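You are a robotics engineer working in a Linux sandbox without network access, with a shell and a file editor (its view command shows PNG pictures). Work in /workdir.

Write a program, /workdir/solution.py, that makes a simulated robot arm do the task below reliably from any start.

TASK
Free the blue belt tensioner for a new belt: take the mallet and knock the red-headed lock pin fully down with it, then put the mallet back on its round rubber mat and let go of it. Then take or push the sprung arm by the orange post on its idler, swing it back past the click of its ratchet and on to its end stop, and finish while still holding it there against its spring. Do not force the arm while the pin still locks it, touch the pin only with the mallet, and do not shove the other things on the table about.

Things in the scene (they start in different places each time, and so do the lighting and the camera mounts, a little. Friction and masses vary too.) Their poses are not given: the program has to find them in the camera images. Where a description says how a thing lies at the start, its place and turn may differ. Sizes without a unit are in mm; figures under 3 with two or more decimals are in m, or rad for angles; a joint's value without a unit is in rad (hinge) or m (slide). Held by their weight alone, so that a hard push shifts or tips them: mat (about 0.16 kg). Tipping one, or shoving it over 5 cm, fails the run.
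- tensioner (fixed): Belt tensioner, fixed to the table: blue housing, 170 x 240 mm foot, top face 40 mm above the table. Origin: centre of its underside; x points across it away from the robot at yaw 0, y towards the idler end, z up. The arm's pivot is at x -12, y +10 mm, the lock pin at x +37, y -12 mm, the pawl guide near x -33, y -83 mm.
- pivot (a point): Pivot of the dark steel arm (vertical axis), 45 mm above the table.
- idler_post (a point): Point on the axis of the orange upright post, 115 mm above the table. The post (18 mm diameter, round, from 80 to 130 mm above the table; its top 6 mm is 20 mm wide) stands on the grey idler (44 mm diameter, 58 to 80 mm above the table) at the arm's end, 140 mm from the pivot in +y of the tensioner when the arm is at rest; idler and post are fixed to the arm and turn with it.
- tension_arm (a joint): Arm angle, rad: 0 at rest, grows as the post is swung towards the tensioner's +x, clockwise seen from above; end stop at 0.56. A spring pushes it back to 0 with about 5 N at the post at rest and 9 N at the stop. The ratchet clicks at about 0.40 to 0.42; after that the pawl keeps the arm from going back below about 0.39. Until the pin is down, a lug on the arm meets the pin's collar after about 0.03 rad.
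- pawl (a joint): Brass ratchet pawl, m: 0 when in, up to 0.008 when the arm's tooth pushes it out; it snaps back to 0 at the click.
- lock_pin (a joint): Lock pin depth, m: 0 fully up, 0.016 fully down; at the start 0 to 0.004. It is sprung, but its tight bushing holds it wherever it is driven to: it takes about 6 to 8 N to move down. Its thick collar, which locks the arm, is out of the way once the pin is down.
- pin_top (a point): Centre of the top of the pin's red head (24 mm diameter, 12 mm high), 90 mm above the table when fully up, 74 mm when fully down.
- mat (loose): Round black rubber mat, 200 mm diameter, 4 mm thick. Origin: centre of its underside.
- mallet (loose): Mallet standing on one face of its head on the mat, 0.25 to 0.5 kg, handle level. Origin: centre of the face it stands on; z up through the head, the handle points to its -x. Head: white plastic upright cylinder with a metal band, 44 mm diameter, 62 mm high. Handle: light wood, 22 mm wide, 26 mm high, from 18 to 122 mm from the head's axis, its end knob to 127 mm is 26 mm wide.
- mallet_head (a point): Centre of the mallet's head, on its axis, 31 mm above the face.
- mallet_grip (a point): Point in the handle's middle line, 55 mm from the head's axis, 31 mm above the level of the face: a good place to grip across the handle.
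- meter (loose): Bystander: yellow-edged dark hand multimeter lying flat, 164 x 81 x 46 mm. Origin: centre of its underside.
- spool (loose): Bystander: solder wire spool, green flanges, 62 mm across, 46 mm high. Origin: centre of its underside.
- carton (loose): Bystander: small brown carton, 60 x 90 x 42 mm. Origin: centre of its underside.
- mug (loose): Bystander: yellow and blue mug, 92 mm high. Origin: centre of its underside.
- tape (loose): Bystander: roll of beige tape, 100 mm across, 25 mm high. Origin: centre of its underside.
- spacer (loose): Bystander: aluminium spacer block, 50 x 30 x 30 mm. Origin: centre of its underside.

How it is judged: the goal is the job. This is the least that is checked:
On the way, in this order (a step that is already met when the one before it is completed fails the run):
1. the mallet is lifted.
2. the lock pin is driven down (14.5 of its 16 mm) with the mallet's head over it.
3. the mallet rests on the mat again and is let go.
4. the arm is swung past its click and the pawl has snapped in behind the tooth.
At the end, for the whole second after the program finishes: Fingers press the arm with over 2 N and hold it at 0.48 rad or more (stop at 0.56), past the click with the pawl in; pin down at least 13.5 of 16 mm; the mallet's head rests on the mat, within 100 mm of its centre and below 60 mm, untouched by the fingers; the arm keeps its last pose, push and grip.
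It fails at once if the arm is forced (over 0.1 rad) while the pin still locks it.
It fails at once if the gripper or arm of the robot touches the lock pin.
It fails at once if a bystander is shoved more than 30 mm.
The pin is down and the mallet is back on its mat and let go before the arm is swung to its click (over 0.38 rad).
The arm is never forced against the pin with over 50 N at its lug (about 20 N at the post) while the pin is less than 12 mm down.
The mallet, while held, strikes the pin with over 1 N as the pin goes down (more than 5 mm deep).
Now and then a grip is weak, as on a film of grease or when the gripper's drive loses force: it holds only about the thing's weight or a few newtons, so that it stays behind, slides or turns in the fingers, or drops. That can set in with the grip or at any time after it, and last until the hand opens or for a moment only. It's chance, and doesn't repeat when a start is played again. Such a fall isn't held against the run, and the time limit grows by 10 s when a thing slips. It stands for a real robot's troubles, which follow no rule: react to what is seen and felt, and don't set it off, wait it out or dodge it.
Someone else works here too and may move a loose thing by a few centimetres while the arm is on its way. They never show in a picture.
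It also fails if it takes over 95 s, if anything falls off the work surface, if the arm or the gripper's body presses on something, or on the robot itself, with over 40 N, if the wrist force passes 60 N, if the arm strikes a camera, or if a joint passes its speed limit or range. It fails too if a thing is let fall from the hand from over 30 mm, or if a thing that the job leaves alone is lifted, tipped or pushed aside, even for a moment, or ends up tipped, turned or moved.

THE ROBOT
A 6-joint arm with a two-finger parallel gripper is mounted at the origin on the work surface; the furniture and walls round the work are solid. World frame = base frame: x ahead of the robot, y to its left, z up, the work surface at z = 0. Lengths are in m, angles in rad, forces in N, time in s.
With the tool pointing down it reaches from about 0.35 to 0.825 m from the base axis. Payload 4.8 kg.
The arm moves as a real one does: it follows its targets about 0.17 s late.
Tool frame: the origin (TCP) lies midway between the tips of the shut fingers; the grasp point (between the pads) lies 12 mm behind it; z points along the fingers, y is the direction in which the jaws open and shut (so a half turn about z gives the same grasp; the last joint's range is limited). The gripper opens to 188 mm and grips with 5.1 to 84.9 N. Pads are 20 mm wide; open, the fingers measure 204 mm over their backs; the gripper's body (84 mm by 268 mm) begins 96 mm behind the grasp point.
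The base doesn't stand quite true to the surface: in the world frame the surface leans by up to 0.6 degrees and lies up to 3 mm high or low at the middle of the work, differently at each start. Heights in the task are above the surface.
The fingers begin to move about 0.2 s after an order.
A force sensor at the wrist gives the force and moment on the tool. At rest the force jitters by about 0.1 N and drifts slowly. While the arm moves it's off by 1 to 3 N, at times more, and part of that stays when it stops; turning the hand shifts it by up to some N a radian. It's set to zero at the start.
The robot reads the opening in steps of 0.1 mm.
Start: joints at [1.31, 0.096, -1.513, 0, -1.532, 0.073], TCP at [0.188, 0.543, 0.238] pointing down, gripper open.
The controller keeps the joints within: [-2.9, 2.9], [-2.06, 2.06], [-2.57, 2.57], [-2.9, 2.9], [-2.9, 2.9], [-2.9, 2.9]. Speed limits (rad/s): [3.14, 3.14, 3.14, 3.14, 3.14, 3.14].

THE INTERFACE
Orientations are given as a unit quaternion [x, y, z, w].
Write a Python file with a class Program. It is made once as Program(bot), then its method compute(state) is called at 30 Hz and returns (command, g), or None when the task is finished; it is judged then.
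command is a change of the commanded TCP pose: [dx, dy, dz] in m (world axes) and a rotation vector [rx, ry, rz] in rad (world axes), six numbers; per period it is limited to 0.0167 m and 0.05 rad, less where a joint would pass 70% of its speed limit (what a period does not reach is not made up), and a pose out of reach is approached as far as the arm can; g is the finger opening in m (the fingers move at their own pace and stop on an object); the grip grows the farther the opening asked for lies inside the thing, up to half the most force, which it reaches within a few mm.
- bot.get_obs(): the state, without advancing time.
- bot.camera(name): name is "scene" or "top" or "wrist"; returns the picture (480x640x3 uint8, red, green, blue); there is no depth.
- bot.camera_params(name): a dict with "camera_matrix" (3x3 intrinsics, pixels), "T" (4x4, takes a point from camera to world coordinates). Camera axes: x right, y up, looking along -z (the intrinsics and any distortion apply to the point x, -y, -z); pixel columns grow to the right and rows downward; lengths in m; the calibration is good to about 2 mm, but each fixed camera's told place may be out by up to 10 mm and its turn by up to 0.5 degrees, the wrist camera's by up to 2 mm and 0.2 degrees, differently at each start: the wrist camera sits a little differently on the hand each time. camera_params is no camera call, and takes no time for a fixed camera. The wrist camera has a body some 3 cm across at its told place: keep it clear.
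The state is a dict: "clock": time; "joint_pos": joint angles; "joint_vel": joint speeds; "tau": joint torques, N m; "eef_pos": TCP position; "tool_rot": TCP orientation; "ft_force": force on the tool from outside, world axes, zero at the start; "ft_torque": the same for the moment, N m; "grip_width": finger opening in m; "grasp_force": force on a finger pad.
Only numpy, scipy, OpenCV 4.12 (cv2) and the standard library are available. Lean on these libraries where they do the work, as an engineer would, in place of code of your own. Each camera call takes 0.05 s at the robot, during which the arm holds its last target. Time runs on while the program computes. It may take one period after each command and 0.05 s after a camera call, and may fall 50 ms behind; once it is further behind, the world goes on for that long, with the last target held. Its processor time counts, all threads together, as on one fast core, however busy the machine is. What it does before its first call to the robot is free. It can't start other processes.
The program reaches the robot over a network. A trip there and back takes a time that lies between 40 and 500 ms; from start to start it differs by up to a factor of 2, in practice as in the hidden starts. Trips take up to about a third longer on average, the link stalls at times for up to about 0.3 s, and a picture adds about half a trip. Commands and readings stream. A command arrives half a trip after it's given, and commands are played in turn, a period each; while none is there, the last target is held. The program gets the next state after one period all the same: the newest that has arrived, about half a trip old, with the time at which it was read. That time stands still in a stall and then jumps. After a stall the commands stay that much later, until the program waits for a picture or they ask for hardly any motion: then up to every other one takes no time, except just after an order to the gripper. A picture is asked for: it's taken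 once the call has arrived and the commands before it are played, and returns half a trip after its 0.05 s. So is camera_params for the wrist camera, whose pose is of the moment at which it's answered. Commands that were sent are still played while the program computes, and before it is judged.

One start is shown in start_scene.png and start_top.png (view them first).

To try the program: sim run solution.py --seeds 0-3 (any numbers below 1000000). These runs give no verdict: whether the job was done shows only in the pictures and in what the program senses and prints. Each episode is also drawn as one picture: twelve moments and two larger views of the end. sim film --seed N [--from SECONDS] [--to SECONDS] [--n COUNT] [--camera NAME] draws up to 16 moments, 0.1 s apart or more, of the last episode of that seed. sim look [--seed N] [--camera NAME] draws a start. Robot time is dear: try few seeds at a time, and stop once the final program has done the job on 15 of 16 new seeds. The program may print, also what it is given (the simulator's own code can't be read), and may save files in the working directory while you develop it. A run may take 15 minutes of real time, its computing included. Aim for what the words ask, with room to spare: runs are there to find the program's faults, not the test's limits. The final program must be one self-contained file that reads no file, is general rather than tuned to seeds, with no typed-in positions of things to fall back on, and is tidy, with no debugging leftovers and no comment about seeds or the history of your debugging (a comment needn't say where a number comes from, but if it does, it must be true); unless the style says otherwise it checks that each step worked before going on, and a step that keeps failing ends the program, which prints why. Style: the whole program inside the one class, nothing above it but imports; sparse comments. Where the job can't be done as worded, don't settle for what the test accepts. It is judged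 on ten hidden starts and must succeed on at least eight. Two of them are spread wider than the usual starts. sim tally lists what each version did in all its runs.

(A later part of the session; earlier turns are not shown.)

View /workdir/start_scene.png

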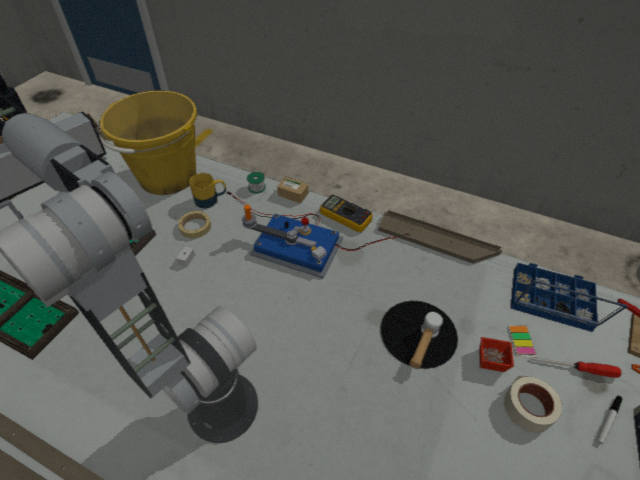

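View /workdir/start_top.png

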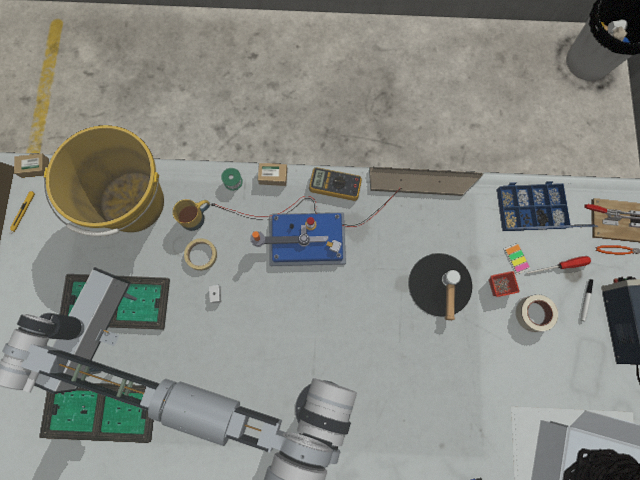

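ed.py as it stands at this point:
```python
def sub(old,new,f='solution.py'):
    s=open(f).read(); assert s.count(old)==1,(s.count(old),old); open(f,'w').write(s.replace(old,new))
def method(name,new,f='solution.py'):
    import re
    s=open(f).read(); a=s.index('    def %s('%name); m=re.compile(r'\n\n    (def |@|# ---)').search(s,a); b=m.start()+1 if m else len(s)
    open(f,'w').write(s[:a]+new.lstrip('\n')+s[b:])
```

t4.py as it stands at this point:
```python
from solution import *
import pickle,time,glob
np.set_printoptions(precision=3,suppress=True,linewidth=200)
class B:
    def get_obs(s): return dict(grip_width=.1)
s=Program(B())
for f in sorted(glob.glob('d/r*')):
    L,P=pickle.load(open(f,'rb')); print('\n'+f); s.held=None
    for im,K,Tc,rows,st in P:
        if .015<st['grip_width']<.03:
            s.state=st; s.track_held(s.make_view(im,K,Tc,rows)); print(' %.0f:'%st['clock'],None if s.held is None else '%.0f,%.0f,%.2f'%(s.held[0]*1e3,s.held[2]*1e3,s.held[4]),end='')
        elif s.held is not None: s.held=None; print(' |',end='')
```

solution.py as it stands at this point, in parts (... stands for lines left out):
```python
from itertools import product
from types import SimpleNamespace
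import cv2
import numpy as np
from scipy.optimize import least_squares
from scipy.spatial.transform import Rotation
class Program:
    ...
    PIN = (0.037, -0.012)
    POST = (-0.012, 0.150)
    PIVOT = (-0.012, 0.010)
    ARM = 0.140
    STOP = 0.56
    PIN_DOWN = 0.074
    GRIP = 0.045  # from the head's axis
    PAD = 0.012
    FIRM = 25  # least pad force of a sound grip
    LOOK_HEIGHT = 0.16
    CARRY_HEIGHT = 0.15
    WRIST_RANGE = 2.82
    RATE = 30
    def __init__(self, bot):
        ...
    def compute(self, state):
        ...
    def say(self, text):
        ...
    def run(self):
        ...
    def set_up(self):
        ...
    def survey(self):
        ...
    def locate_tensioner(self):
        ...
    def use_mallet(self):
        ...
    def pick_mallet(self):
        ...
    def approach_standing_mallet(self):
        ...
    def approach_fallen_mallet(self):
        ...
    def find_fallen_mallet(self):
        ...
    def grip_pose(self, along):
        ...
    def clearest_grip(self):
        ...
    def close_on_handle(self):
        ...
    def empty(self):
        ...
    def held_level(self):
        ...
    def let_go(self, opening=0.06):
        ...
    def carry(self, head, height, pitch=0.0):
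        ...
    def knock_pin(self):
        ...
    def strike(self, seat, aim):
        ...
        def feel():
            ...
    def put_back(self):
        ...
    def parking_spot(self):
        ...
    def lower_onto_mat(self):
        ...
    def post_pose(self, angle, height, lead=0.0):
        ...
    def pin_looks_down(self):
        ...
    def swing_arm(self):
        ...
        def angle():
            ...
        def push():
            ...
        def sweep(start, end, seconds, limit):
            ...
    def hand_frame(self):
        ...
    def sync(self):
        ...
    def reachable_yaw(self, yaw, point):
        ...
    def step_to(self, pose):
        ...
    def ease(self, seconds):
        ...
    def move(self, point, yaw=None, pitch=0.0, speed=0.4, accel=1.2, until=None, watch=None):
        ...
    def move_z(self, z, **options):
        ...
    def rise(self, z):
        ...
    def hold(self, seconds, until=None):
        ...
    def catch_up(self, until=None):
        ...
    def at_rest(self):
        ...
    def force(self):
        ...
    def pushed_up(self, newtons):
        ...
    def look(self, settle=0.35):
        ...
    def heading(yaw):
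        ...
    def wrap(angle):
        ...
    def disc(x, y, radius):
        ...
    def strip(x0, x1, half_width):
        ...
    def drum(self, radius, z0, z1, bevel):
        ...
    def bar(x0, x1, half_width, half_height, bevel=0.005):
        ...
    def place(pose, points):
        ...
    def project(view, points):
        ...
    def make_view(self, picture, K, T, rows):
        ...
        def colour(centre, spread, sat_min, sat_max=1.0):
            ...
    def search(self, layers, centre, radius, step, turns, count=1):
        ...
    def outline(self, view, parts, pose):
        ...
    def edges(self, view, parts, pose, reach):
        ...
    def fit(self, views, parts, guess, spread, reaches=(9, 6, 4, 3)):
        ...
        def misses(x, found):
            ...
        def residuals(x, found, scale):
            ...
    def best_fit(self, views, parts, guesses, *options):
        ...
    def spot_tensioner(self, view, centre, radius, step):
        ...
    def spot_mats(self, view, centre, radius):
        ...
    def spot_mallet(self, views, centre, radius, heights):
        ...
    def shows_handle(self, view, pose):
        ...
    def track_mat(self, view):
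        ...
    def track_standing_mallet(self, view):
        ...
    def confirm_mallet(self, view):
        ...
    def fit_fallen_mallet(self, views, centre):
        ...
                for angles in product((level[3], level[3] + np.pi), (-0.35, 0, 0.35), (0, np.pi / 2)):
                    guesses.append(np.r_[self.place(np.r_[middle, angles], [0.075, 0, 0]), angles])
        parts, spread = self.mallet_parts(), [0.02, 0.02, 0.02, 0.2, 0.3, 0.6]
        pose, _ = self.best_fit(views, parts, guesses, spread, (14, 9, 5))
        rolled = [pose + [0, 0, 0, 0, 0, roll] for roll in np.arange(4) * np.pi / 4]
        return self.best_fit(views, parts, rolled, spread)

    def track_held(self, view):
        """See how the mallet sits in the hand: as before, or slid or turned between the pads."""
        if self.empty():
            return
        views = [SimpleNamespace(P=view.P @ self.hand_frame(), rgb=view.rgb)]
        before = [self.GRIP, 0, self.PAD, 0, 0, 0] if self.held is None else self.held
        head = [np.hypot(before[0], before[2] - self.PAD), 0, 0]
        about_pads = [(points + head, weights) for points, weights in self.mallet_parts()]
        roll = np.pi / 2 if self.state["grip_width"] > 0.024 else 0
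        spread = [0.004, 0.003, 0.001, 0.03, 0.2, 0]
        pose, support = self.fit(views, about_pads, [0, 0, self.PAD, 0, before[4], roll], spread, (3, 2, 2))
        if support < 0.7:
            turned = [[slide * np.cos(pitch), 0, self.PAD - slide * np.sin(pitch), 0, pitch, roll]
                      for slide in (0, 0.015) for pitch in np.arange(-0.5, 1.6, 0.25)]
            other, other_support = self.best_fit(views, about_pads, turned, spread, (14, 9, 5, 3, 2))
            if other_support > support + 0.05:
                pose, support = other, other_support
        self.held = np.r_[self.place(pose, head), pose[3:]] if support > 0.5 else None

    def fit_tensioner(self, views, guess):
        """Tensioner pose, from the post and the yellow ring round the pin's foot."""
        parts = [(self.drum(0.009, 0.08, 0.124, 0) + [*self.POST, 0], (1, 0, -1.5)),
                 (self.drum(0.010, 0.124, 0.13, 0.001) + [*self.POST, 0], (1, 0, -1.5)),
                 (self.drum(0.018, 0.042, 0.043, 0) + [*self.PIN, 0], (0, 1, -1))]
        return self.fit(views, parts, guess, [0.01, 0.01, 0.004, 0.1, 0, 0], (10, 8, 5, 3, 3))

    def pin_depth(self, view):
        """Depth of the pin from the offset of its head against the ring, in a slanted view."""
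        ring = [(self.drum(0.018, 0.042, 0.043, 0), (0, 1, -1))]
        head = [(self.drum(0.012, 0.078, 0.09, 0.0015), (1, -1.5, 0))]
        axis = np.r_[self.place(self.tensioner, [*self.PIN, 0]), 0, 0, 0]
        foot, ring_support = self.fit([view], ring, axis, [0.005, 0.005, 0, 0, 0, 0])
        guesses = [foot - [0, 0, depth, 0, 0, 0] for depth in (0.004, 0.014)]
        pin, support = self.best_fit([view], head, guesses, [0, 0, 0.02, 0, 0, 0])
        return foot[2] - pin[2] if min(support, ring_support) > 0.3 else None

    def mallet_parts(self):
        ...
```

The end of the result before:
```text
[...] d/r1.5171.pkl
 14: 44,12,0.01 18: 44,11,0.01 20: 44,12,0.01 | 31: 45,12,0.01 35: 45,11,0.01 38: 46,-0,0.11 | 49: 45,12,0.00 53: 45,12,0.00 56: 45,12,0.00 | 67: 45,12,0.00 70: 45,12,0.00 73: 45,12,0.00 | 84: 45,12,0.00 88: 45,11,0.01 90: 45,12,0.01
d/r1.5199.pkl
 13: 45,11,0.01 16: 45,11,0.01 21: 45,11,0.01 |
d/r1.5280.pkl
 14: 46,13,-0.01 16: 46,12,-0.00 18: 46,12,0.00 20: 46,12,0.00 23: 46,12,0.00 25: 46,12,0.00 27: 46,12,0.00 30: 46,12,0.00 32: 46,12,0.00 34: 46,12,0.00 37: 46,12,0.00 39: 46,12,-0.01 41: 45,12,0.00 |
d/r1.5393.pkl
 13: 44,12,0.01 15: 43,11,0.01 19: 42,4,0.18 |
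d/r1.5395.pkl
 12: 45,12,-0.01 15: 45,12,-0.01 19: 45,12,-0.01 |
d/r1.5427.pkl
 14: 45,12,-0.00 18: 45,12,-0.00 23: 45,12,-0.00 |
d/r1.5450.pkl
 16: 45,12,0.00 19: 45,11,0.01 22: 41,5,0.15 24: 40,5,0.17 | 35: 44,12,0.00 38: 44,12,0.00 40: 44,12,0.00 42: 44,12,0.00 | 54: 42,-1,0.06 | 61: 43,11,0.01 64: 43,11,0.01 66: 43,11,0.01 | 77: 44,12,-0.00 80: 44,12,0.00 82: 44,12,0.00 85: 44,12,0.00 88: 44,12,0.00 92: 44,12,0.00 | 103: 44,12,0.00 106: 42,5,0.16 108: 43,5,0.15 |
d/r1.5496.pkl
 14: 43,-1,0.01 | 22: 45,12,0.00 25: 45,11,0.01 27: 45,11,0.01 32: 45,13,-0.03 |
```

```bash
cd /workdir; python3 - <<'E'
from ed import *
method('track_held','''
    def track_held(self, view):
        """See how the mallet sits in the hand: as before, or slid or turned between the pads."""
        if self.empty():
            return
        views = [SimpleNamespace(P=view.P @ self.hand_frame(), rgb=view.rgb)]
        before = np.array([self.GRIP, 0, self.PAD, 0, 0, 0] if self.held is None else self.held)
        before[5] = np.pi / 2 if self.state["grip_width"] > 0.024 else 0
        parts = self.mallet_parts()
        self.held, support = self.fit(views, parts[:1], before, [0.003, 0.003, 0.002, 0, 0, 0], (4, 2, 2))
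        if support > 0.55 and np.linalg.norm(self.held - before) < 0.003:
            return
        head = [np.hypot(before[0], before[2] - self.PAD), 0, 0]
        about_pads = [(points + head, weights) for points, weights in parts]
        turned = [[slide * np.cos(pitch), 0, self.PAD - slide * np.sin(pitch), 0, pitch, before[5]]
                  for slide in (0, 0.015) for pitch in np.arange(-0.5, 1.6, 0.25)]
        pose, support = self.best_fit(views, about_pads, turned, [0.004, 0.003, 0.002, 0.03, 0.2, 0], (14, 9, 5, 3, 2))
        self.held = np.r_[self.place(pose, head), pose[3:]] if support > 0.5 else None
''')
E
python3 t4.py; cat > t5.py <<'E'
from solution import *
import pickle,time,glob
np.set_printoptions(precision=4,suppress=True,linewidth=200)
class B:
    def get_obs(s): return dict(grip_width=.1)
    def camera_params(s,c): return s.p
    def camera(s,c): return s.im
b=B(); s=Program(b)
for f in sorted(glob.glob('d/r*')):
    L,P=pickle.load(open(f,'rb')); b.im=P[0][0]; b.p=dict(camera_matrix=P[0][1],T=P[0][2]); s.survey()
    V=[s.make_view(*p[:4]) for p in P[:5]+P[-1:]]
    s.tensioner,a=s.fit_tensioner(V[1:3],s.spot_tensioner(V[2],s.tensioner,.04,.003))
    s.track_mat(V[3]); m,su=s.best_fit([V[3]],s.mallet_parts(),s.spot_mallet([V[3]],s.mallet,.1,[s.mat[2]+.035]),[.01,.01,0,.1,0,0])
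    print(f,s.tensioner[:4],'%.2f %.2f %.2f'%(a,su,s.fit([V[4]],s.mallet_parts(),m,[.01,.01,0,.1,0,0])[1]),s.mat[2].round(4),np.array([s.pin_depth(v) or 9 for v in (V[1],V[-1])]),'%.2f'%s.fit_tensioner(V[-1:],s.tensioner)[1])
E
python3 t5.py
```

```text

d/r1.5131.pkl
 13: 45,13,0.00 15: 44,12,0.00 18: 44,11,0.00 20: 44,12,0.00 | 29: 45,13,0.00 32: 45,12,0.00 34: 45,13,0.00 | 43: 45,13,0.00 46: 45,12,0.00 49: 45,12,0.00 51: 45,12,0.00 56: 44,18,-0.11 |
d/r1.5171.pkl
 14: 45,12,0.00 18: 44,11,0.00 20: 45,12,0.00 | 31: 45,12,0.00 35: 45,11,0.00 38: 46,-0,0.11 | 49: 45,13,0.00 53: 45,12,0.00 56: 45,13,0.00 | 67: 45,12,0.00 70: 45,11,0.00 73: 45,12,0.00 | 84: 45,12,0.00 88: 45,11,0.00 90: 45,12,0.00
d/r1.5199.pkl
 13: 45,11,0.00 16: 45,11,0.00 21: 45,11,0.00 |
d/r1.5280.pkl
 14: 46,13,0.00 16: 46,13,0.00 18: 46,13,0.00 20: 46,12,0.00 23: 46,12,0.00 25: 46,12,0.00 27: 46,12,0.00 30: 46,12,0.00 32: 46,12,0.00 34: 46,12,0.00 37: 46,12,0.00 39: 46,13,0.00 41: 45,12,0.00 |
d/r1.5393.pkl
 13: 44,12,0.00 15: 44,11,0.00 19: 43,4,0.15 |
d/r1.5395.pkl
 12: 45,13,0.00 15: 45,13,0.00 19: 45,13,0.00 |
d/r1.5427.pkl
 14: 45,13,0.00 18: 45,13,0.00 23: 45,13,0.00 |
d/r1.5450.pkl
 16: 45,12,0.00 19: 45,12,0.00 22: 45,12,0.00 24: 45,12,0.00 | 35: 44,12,0.00 38: 44,12,0.00 40: 44,12,0.00 42: 44,12,0.00 | 54: 41,-1,0.08 | 61: 43,11,0.00 64: 43,11,0.00 66: 43,11,0.00 | 77: 44,12,0.00 80: 44,12,0.00 82: 44,12,0.00 85: 44,12,0.00 88: 44,12,0.00 92: 44,12,0.00 | 103: 44,12,0.00 106: 42,4,0.18 108: 42,5,0.18 |
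d/r1.5496.pkl
 14: 43,-1,0.01 | 22: 45,11,0.00 25: 45,11,0.00 27: 45,11,0.00 32: 44,12,0.00 |d/r1.5131.pkl [ 0.5449  0.0656 -0.0035  5.9411] 0.66 0.91 1.00 -0.0051 [0.0047 0.017 ] 0.71
d/r1.5171.pkl [0.5639 0.1295 0.0006 6.0385] 0.60 0.91 1.00 0.0001 [0.0036 9.    ] 0.00
d/r1.5199.pkl [ 0.5197  0.1764 -0.0013  0.0603] 0.72 0.96 0.99 -0.001 [0.0018 0.0171] 0.73
d/r1.5280.pkl [0.5164 0.0893 0.0026 5.9756] 0.67 0.98 0.98 -0.0001 [0.0022 0.0165] 0.29
d/r1.5393.pkl [ 0.4944 -0.1043  0.0002  5.7199] 0.65 0.94 1.00 -0.0002 [0.0024 0.0173] 0.68
d/r1.5395.pkl [ 0.538  -0.0356 -0.0016  0.255 ] 0.61 0.89 1.00 -0.0041 [0.0032 0.0175] 0.74
d/r1.5427.pkl [ 0.5166  0.201  -0.0006  0.0298] 0.68 0.91 1.00 -0.0075 [0.0022 0.017 ] 0.72
d/r1.5450.pkl [ 0.5225 -0.0574  0.0008  0.1678] 0.66 0.89 0.98 0.002 [0.0029 9.    ] 0.00
d/r1.5496.pkl [ 0.4972  0.0501 -0.0012  6.1514] 0.68 0.89 0.95 -0.0043 [0.0006 0.0163] 0.70
```

```bash
cd /workdir; sed -i 's/0.018, 0.042, 0.043, 0/0.018, 0.043, 0.044, 0/' solution.py
cat > inj.py <<'E'

_Dev = Program
class Program(_Dev):
    _ph = 0
    def compute(s, st):
        r = super().compute(st)
        if r is None: return r
        c, g = r
        if s._ph == 0 and g == 0 and s.tensioner is not None and st['eef_pos'][2] > .12:
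            head = (s.hand_frame() @ [.045, 0, 0, 1])[:2]
            d = np.linalg.norm(head - s.place(s.tensioner, [*s.PIN, 0])[:2])
            if (d < DIST if not BACK else s.pin_bottomed and d > DIST): s._ph = 1; s._n = 0; print('INJECT', st['clock'])
        if s._ph == 1:
            s._n += 1
            if g > 0 or s._n > N: s._ph = 2
            else: g = G
        return c, g
E
mk(){ (cat solution.py dev.py; echo "DIST,BACK,G,N=$2"; cat inj.py) > inj_$1.py; }
mk a .30,0,.03,10; mk b .06,0,.03,10; mk c .2,0,.0214,9999; mk d .005,1,.03,10
for x in a:7 b:8 c:9 d:10; do sim run inj_${x%:*}.py --seeds ${x#*:}; done > o.txt; grep -v "track_mat\|pin_depth" o.txt
```

```text
seed 7: ran (64.36 s, 5.03 s of it while the program computed)
  peaks (forces smoothed over 0.04 s; joint_speed as a share of its limit): {'wrist_N': 34.19, 'joint_speed': 0.41}
  printed:
          5.0 fit_tensioner [0.4599 0.124  0.0015 0.0614 0.     0.    ] 0.64
          7.1 best track_standing_mallet [ 0.4407 -0.2169  0.0318  0.225   0.      0.    ] 0.89
          8.5 confirm_mallet [ 0.4397 -0.2162  0.0318  0.2233  0.      0.    ] 1.00
          11.4 track_held [0.0456 0.0006 0.0132 0.     0.     0.    ] 0.87 w 0.0218 F 42
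     11.4 s  mallet lifted
    INJECT 12.8917
     14.1 s  the mallet has slipped
     14.1 s  the mallet has dropped
          17.0 best fit_fallen_mallet [ 0.4819  0.0442  0.0704  6.0296 -0.0058 -0.0406] 0.86
          17.0 best fit_fallen_mallet [ 0.4819  0.0442  0.0708  6.0279 -0.0084 -0.0411] 0.84
          19.4 confirm_mallet [ 0.4811  0.0443  0.0708  6.0105 -0.0084 -0.0411] 0.85
     23.3 s  missed the handle
          27.2 best fit_fallen_mallet [ 0.4784  0.0387  0.0686  5.9458  0.0014 -0.0065] 0.81
          27.2 best fit_fallen_mallet [ 0.4783  0.0386  0.0692  5.9447 -0.0057 -0.0029] 0.81
          29.2 confirm_mallet [ 0.478   0.0393  0.0692  5.9432 -0.0057 -0.0029] 0.90
     33.1 s  missed the handle
          37.0 best fit_fallen_mallet [ 0.4786  0.0394  0.069   5.947  -0.0002 -0.0073] 0.83
          37.0 best fit_fallen_mallet [ 0.4786  0.0394  0.0696  5.9469 -0.0055 -0.0043] 0.83
          39.0 confirm_mallet [ 0.478   0.0395  0.0696  5.9445 -0.0055 -0.0043] 0.90
     42.8 s  missed the handle
          46.8 best fit_fallen_mallet [ 0.4778  0.0385  0.0647  5.9535 -0.0075 -0.0095] 0.78
          46.8 best fit_fallen_mallet [ 0.478   0.0383  0.0648  5.9518 -0.0116 -0.0101] 0.74
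          49.0 confirm_mallet [ 0.4781  0.0393  0.0648  5.9474 -0.0116 -0.0101] 0.90
     52.1 s  the fingers met something on the way down
     52.7 s  missed the handle
          56.5 best fit_fallen_mallet [ 0.4786  0.0392  0.0687  5.9497 -0.0007 -0.0098] 0.84
          56.5 best fit_fallen_mallet [ 0.4785  0.0392  0.0686  5.949  -0.0005 -0.0095] 0.84
          58.6 confirm_mallet [ 0.478   0.0392  0.0686  5.9439 -0.0005 -0.0095] 0.90
     62.3 s  missed the handle
     62.9 s  giving up: cannot knock the pin down
    log 1.5153
seed 7 drawn, picture: /workdir/pics/film_15_7.png
1 run
seed 8: ran (67.56 s, 3.53 s of it while the program computed)
  peaks (forces smoothed over 0.04 s; joint_speed as a share of its limit): {'wrist_N': 19.03, 'joint_speed': 0.6}
  printed:
          5.3 fit_tensioner [ 0.4562  0.1076 -0.0006 -0.0251  0.      0.    ] 0.57
          7.7 best track_standing_mallet [ 0.5208 -0.2808  0.0329  0.8637  0.      0.    ] 0.93
          9.1 confirm_mallet [ 0.521  -0.2805  0.0329  0.8638  0.      0.    ] 1.00
          12.2 track_held [0.0441 0.0005 0.0127 0.     0.     0.    ] 0.87 w 0.0218 F 42
     12.2 s  mallet lifted
    INJECT 14.3667
          14.9 track_held [0.0436 0.0001 0.0128 0.     0.     1.5708] 0.12 w 0.0294 F 0
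          14.9 best track_held [ 0.01   -0.0014 -0.0006  0.0058  0.8408  1.5708] 0.37
     14.9 s  the mallet has slipped
     16.1 s  the mallet has dropped
          19.3 best fit_fallen_mallet [ 0.4324  0.0602  0.0853  1.3326 -0.0288  0.0155] 0.66
          19.3 best fit_fallen_mallet [ 0.4321  0.0604  0.0852  1.3364 -0.0257  0.0223] 0.65
          22.4 confirm_mallet [ 0.4321  0.0597  0.0852  1.3681 -0.0257  0.0223] 0.76
          27.3 track_held [0.0444 0.0003 0.0106 0.     0.     0.    ] 0.70 w 0.0218 F 42
     27.3 s  mallet lifted
          29.0 track_held [0.0444 0.0002 0.0104 0.     0.     0.    ] 0.49 w 0.0218 F 42
          29.0 best track_held [-0.0064  0.0005  0.0122  0.0083  0.2494  0.    ] 0.75
     29.0 s  the mallet has slipped
          31.6 track_held [0.0371 0.0009 0.0017 0.0083 0.2494 0.    ] 0.70 w 0.0218 F 42
          36.2 best track_standing_mallet [ 0.5114 -0.3009  0.033   1.366   0.      0.    ] 1.00
     36.2 s  mallet put down, its head 11 mm from the mat's centre
          37.5 best track_standing_mallet [ 0.5104 -0.3013  0.032   1.3651  0.      0.    ] 0.93
          39.0 confirm_mallet [ 0.5108 -0.301   0.032   1.3659  0.      0.    ] 0.98
          42.0 track_held [0.0456 0.0005 0.0134 0.     0.     0.    ] 0.85 w 0.0217 F 42
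     42.0 s  mallet lifted
          44.8 track_held [0.0455 0.0005 0.0135 0.     0.     0.    ] 0.53 w 0.0217 F 42
          44.8 best track_held [ 0.      0.0005  0.0128  0.0004 -0.0064  0.    ] 0.75
     47.3 s  knock: 21 N, -2.7 mm from the seat
          49.5 track_held [ 0.0457  0.0005  0.0136  0.0004 -0.0064  0.    ] 0.86 w 0.0217 F 42
          53.4 best track_standing_mallet [ 0.5144 -0.2825  0.0327  1.3633  0.      0.    ] 0.93
     53.4 s  mallet put down, its head 30 mm from the mat's centre
          57.8 fit_tensioner [ 0.4592  0.1075 -0.0014 -0.026   0.      0.    ] 0.72
     57.8 s  pin seen 16.9 mm down
     66.0 s  arm at 0.57 rad, pushed with 16.9 N
     66.0 s  done: holding the arm at its end stop
    log 1.5402
seed 8 drawn, picture: /workdir/pics/film_16_8.png
1 run
seed 9: ran (51.36 s, 1.17 s of it while the program computed)
  peaks (forces smoothed over 0.04 s; joint_speed as a share of its limit): {'wrist_N': 18.36, 'joint_speed': 0.39}
  printed:
          5.0 fit_tensioner [ 0.4582  0.1303 -0.0011  0.5009  0.      0.    ] 0.76
          9.9 best track_standing_mallet [ 0.4936 -0.1873  0.0341  3.2671  0.      0.    ] 0.87
          11.3 confirm_mallet [ 0.4938 -0.1873  0.0341  3.2696  0.      0.    ] 1.00
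          14.3 track_held [ 0.0443 -0.0006  0.0118  0.      0.      0.    ] 0.87 w 0.0218 F 42
     14.3 s  mallet lifted
    INJECT 15.9583
          16.9 track_held [ 0.0443 -0.0007  0.0114  0.      0.      0.    ] 0.64 w 0.0219 F 21
     16.9 s  the mallet has slipped
          19.0 track_held [ 0.0443 -0.0007  0.0115  0.      0.      0.    ] 0.87 w 0.0219 F 21
          22.9 best track_standing_mallet [ 0.4765 -0.2148  0.0338  3.764   0.      0.    ] 0.89
     22.9 s  mallet put down, its head 1 mm from the mat's centre
          23.8 best track_standing_mallet [ 0.4762 -0.2147  0.0339  3.7667  0.      0.    ] 0.85
          25.2 confirm_mallet [ 0.4765 -0.2145  0.0339  3.7651  0.      0.    ] 1.00
          28.2 track_held [ 0.0444 -0.0004  0.0122  0.      0.      0.    ] 0.86 w 0.0218 F 42
     28.2 s  mallet lifted
          30.8 track_held [ 0.0444 -0.0004  0.0119  0.      0.      0.    ] 0.64 w 0.0218 F 42
     32.8 s  knock: 18 N, -2.1 mm from the seat
          34.9 track_held [ 0.0442 -0.0006  0.0119  0.      0.      0.    ] 0.84 w 0.0218 F 42
          38.7 best track_standing_mallet [ 0.4523 -0.2326  0.0334  3.7712  0.      0.    ] 0.89
     38.7 s  mallet put down, its head 31 mm from the mat's centre
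          41.7 fit_tensioner [ 0.4591  0.1316 -0.0008  0.4982  0.      0.    ] 0.73
     41.7 s  pin seen 16.5 mm down
     49.9 s  arm at 0.57 rad, pushed with 17.8 N
     49.9 s  done: holding the arm at its end stop
    log 1.5447
seed 9 drawn, picture: /workdir/pics/film_17_9.png
1 run
seed 10: ran (90.98 s, 6.82 s of it while the program computed)
  peaks (forces smoothed over 0.04 s; joint_speed as a share of its limit): {'wrist_N': 17.83, 'joint_speed': 0.54}
  printed:
          5.6 fit_tensioner [ 0.5124  0.0895 -0.0004  5.8892  0.      0.    ] 0.69
          9.2 best track_standing_mallet [ 0.3929 -0.3696  0.0323  3.3265  0.      0.    ] 0.88
          10.6 confirm_mallet [ 0.3928 -0.3691  0.0323  3.3276  0.      0.    ] 0.99
          13.6 track_held [0.0448 0.0008 0.0131 0.     0.     0.    ] 0.87 w 0.0218 F 42
     13.6 s  mallet lifted
          16.7 track_held [0.0447 0.0008 0.0129 0.     0.     0.    ] 0.76 w 0.0218 F 42
     18.6 s  knock: 20 N, -1.8 mm from the seat
    INJECT 19.0833
     19.9 s  the mallet has dropped
          24.8 best fit_fallen_mallet [ 0.2766 -0.0758  0.0209  9.0521  0.0077 -0.0589] 0.73
          24.8 best fit_fallen_mallet [ 0.2765 -0.0757  0.0193  9.0477  0.0167  0.3184] 0.72
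          29.7 confirm_mallet [ 0.2805 -0.0798  0.0193  9.0535  0.0167  0.3184] 0.48
          35.8 track_held [0.045  0.     0.012  0.     0.     1.5708] 0.00 w 0.0258 F 61
          35.8 best track_held [ 0.0161  0.0014  0.0114 -0.0021 -0.1577  1.5708] 0.35
     35.8 s  mallet lifted
          38.8 track_held [0.045  0.     0.012  0.     0.     1.5708] 0.00 w 0.0258 F 59
          38.8 best track_held [ 0.0146  0.0012  0.0074 -0.0093 -0.0126  1.5708] 0.25
          50.4 best track_standing_mallet [ 0.4705 -0.4385  0.0322  5.3292  0.      0.    ] 0.34
          55.8 best fit_fallen_mallet [ 0.4784 -0.4567  0.0123  5.2424  0.0696  1.6282] 0.66
          55.8 best fit_fallen_mallet [ 0.4789 -0.4557  0.0234  5.2524 -0.0504  3.6598] 0.64
     55.8 s  mallet put down, its head 133 mm from the mat's centre
          59.9 best fit_fallen_mallet [ 0.4759 -0.4544  0.015   5.248  -0.0026  1.6419] 0.65
          59.9 best fit_fallen_mallet [ 0.4784 -0.4576  0.0191  5.2498  0.0024  3.7181] 0.62
          62.2 confirm_mallet [ 0.4784 -0.4568  0.0191  5.2507  0.0024  3.7181] 0.60
          67.7 track_held [0.0439 0.0004 0.0113 0.     0.     1.5708] 0.36 w 0.0259 F 42
          67.7 best track_held [-0.0032  0.0013  0.0109 -0.0168 -0.0321  1.5708] 0.72
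     67.7 s  mallet lifted
          70.3 track_held [ 0.0437  0.0005  0.0131 -0.0168 -0.0321  1.5708] 0.50 w 0.0259 F 42
          70.3 best track_held [ 0.0035  0.0012  0.0113 -0.0178 -0.0454  1.5708] 0.83
          74.6 best track_standing_mallet [ 0.4277 -0.3658  0.0322  5.2561  0.      0.    ] 0.36
          77.4 best fit_fallen_mallet [ 0.4242 -0.3683  0.0275  5.2355 -0.1055  1.5767] 0.87
          77.4 best fit_fallen_mallet [ 0.4242 -0.3685  0.0276  5.2346 -0.106   1.5811] 0.87
     77.4 s  mallet put down, its head 30 mm from the mat's centre
          81.0 fit_tensioner [ 0.5161  0.0872 -0.0002  5.888   0.      0.    ] 0.74
     81.0 s  pin seen 16.0 mm down
     89.5 s  arm at 0.57 rad, pushed with 16.5 N
     89.5 s  done: holding the arm at its end stop
    log 1.5523
seed 10 drawn, picture: /workdir/pics/film_18_10.png
1 run
```

```bash
cd /workdir; cat > g.py <<'E'
import pickle,cv2,numpy as np,sys
I=[]
for a in sys.argv[1:]:
    t,cs=a.split(':'); L,P=pickle.load(open(f'd/r{t}.pkl','rb'))
    for c in map(float,cs.split(',')):
        i=np.argmin([abs(p[4]['clock']-c) for p in P]); im=P[i][0][...,::-1].copy(); im=im[:360] if P[i][3]<400 else im[120:].copy()
        cv2.putText(im,f'{t} {i} {c}',(5,25),0,.8,(0,0,255),2); I.append(im)
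while len(I)%3: I.append(0*I[0])
cv2.imwrite('m.png',np.vstack([np.hstack(I[k:k+3]) for k in range(0,len(I),3)]))
E
python3 g.py 1.5153:17,19.4,29.2 1.5402:22.4,27.3,29 1.5523:24.8,29.7,35.8,38.8,55.8,67.7
python3 - <<'E'
import pickle,numpy as np
np.set_printoptions(precision=3,suppress=True,linewidth=200)
for t,a,b in (('1.5153',21,24),('1.5523',28,36)):
    L,P=pickle.load(open(f'/workdir/d/r{t}.pkl','rb'))
    for l in [l for l in L if a<l['clock']<b][::8]: print('%.2f'%l['clock'],l['eef_pos'],l['target'][:3],l['g'],round(l['grip_width'],4),round(l['grasp_force']),l['ft_force'],l['joint_pos'])
E
```

View /workdir/m.png

```text
21.01 [0.438 0.056 0.094] [0.438 0.056 0.09 ] 0.07 0.07 0 [-0.197 -0.29   0.26 ] [ 0.224 -0.197 -2.071 -0.003 -1.26   0.481]
21.27 [0.438 0.056 0.092] [0.438 0.056 0.084] 0.07 0.07 0 [-0.18 -0.64  0.1 ] [ 0.224 -0.196 -2.073 -0.003 -1.257  0.481]
21.53 [0.438 0.056 0.087] [0.438 0.056 0.075] 0.07 0.07 0 [-0.036 -0.48   0.033] [ 0.224 -0.191 -2.079 -0.003 -1.246  0.485]
21.81 [0.438 0.056 0.079] [0.438 0.056 0.066] 0.07 0.07 0 [-0.186 -0.715 -0.131] [ 0.225 -0.183 -2.088 -0.003 -1.229  0.49 ]
22.07 [0.438 0.056 0.07 ] [0.438 0.056 0.06 ] 0.07 0.07 0 [-0.309 -0.489  0.082] [ 0.226 -0.174 -2.098 -0.003 -1.21   0.495]
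22.33 [0.438 0.056 0.063] [0.438 0.056 0.058] 0.07 0.07 0 [-0.09  -0.59   0.313] [ 0.226 -0.167 -2.106 -0.003 -1.195  0.499]
22.61 [0.438 0.057 0.059] [0.438 0.056 0.058] 0.07 0.07 1 [-0.234 -0.293  2.224] [ 0.226 -0.163 -2.11  -0.004 -1.188  0.501]
22.87 [0.438 0.057 0.059] [0.438 0.056 0.058] 0.0 0.07 2 [-0.144  0.271  4.666] [ 0.227 -0.163 -2.11  -0.004 -1.188  0.501]
23.14 [0.437 0.054 0.059] [0.438 0.056 0.058] 0.0 0.0648 2 [-2.647 -2.717  4.443] [ 0.226 -0.163 -2.11  -0.009 -1.191  0.495]
23.41 [0.434 0.045 0.058] [0.438 0.056 0.058] 0.07 0.0416 45 [ -7.175 -23.67    8.575] [ 0.224 -0.163 -2.114 -0.032 -1.199  0.506]
23.68 [0.434 0.045 0.058] [0.438 0.056 0.058] 0.07 0.0426 19 [ -8.727 -22.463  11.052] [ 0.224 -0.163 -2.114 -0.032 -1.199  0.503]
23.93 [0.438 0.057 0.059] [0.438 0.056 0.073] 0.07 0.0697 12 [-0.122  0.511 16.468] [ 0.233 -0.163 -2.111 -0.01  -1.186  0.503]
28.01 [ 0.36  -0.104  0.185] [ 0.339 -0.103  0.173] 0.07 0.07 0 [-1.025 -0.902 -1.288] [-0.161 -0.437 -2.083 -0.009 -1.496 -1.55 ]
28.27 [ 0.346 -0.103  0.178] [ 0.328 -0.102  0.168] 0.07 0.07 0 [-0.256  0.074 -1.241] [-0.163 -0.48  -2.125 -0.011 -1.492 -1.899]
28.55 [ 0.332 -0.102  0.172] [ 0.32  -0.101  0.163] 0.07 0.07 0 [ 0.484 -0.536 -1.184] [-0.166 -0.52  -2.164 -0.011 -1.494 -2.215]
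28.82 [ 0.322 -0.102  0.167] [ 0.315 -0.101  0.161] 0.07 0.07 0 [-0.074 -0.857 -1.62 ] [-0.17  -0.552 -2.193 -0.011 -1.495 -2.46 ]
29.08 [ 0.316 -0.102  0.164] [ 0.313 -0.101  0.16 ] 0.07 0.07 0 [ 0.127 -0.94  -2.08 ] [-0.173 -0.574 -2.212 -0.011 -1.495 -2.627]
29.35 [ 0.313 -0.102  0.161] [ 0.313 -0.101  0.16 ] 0.07 0.07 0 [-0.543 -0.739 -1.689] [-0.175 -0.585 -2.223 -0.011 -1.493 -2.703]
29.93 [ 0.313 -0.101  0.16 ] [ 0.313 -0.101  0.153] 0.07 0.07 0 [-0.462 -0.753 -1.468] [-0.175 -0.589 -2.227 -0.007 -1.489 -2.713]
30.20 [ 0.314 -0.101  0.158] [ 0.313 -0.101  0.132] 0.07 0.07 0 [ 0.055 -0.65  -1.614] [-0.175 -0.589 -2.232 -0.007 -1.483 -2.713]
30.47 [ 0.314 -0.101  0.143] [ 0.313 -0.101  0.102] 0.07 0.07 0 [-0.826 -0.554 -1.278] [-0.175 -0.587 -2.258 -0.007 -1.452 -2.713]
30.74 [ 0.314 -0.101  0.114] [ 0.313 -0.101  0.071] 0.07 0.07 0 [ 0.013 -0.769 -1.345] [-0.175 -0.571 -2.304 -0.007 -1.394 -2.713]
31.00 [ 0.314 -0.101  0.084] [ 0.313 -0.101  0.05 ] 0.07 0.07 0 [-0.886 -0.132 -1.581] [-0.175 -0.55  -2.348 -0.007 -1.329 -2.712]
31.27 [ 0.314 -0.101  0.057] [ 0.313 -0.101  0.043] 0.07 0.07 0 [-0.225 -0.919 -2.012] [-0.175 -0.525 -2.383 -0.007 -1.27  -2.711]
31.54 [ 0.314 -0.101  0.045] [ 0.313 -0.101  0.043] 0.07 0.07 0 [-0.779 -1.142 -1.867] [-0.175 -0.512 -2.399 -0.007 -1.24  -2.711]
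31.80 [ 0.314 -0.101  0.043] [ 0.313 -0.101  0.042] 0.07 0.07 0 [-0.449 -0.634 -1.542] [-0.175 -0.51  -2.401 -0.007 -1.236 -2.711]
32.08 [ 0.314 -0.101  0.043] [ 0.314 -0.102  0.036] 0.07 0.07 0 [-0.325 -0.622 -1.598] [-0.175 -0.509 -2.401 -0.007 -1.235 -2.711]
32.34 [ 0.314 -0.101  0.039] [ 0.315 -0.103  0.028] 0.07 0.07 0 [-0.668 -0.999 -1.647] [-0.176 -0.503 -2.404 -0.007 -1.226 -2.711]
32.61 [ 0.315 -0.102  0.032] [ 0.316 -0.104  0.019] 0.07 0.07 0 [-0.869 -0.798 -1.123] [-0.179 -0.49  -2.41  -0.007 -1.207 -2.711]
32.87 [ 0.316 -0.103  0.024] [ 0.317 -0.105  0.012] 0.07 0.07 0 [ 0.027 -0.663 -1.682] [-0.182 -0.473 -2.416 -0.007 -1.184 -2.713]
33.14 [ 0.317 -0.104  0.017] [ 0.318 -0.106  0.008] 0.07 0.07 0 [-1.119 -0.427 -1.275] [-0.184 -0.46  -2.42  -0.007 -1.167 -2.713]
33.41 [ 0.317 -0.105  0.011] [ 0.318 -0.106  0.008] 0.07 0.07 0 [-0.74  -0.372 -1.649] [-0.186 -0.447 -2.424 -0.007 -1.15  -2.714]
33.67 [ 0.318 -0.105  0.008] [ 0.318 -0.106  0.008] 0.0 0.07 0 [-0.153 -0.8   -1.574] [-0.187 -0.441 -2.426 -0.007 -1.142 -2.714]
33.94 [ 0.318 -0.105  0.008] [ 0.318 -0.106  0.008] 0.0 0.07 0 [-0.132 -0.825 -1.567] [-0.187 -0.441 -2.426 -0.007 -1.142 -2.714]
34.21 [ 0.318 -0.105  0.008] [ 0.318 -0.106  0.008] 0.0 0.0343 34 [-0.88   1.174 -0.109] [-0.187 -0.441 -2.426 -0.008 -1.142 -2.712]
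34.48 [ 0.318 -0.106  0.008] [ 0.318 -0.106  0.008] 0.0 0.0342 34 [-0.126 -1.096 -1.322] [-0.187 -0.441 -2.426 -0.008 -1.142 -2.711]
34.74 [ 0.318 -0.106  0.008] [ 0.318 -0.106  0.009] 0.0 0.0342 34 [-0.022 -1.129 -1.274] [-0.187 -0.441 -2.426 -0.008 -1.142 -2.711]
35.01 [ 0.318 -0.106  0.008] [ 0.318 -0.106  0.021] 0.0 0.0342 34 [-0.118 -1.129 -1.297] [-0.187 -0.441 -2.426 -0.008 -1.142 -2.711]
35.27 [ 0.316 -0.105  0.011] [ 0.318 -0.106  0.023] 0.0 0.0336 37 [ 1.088  1.592 -4.012] [-0.187 -0.447 -2.425 -0.007 -1.152 -2.721]
```

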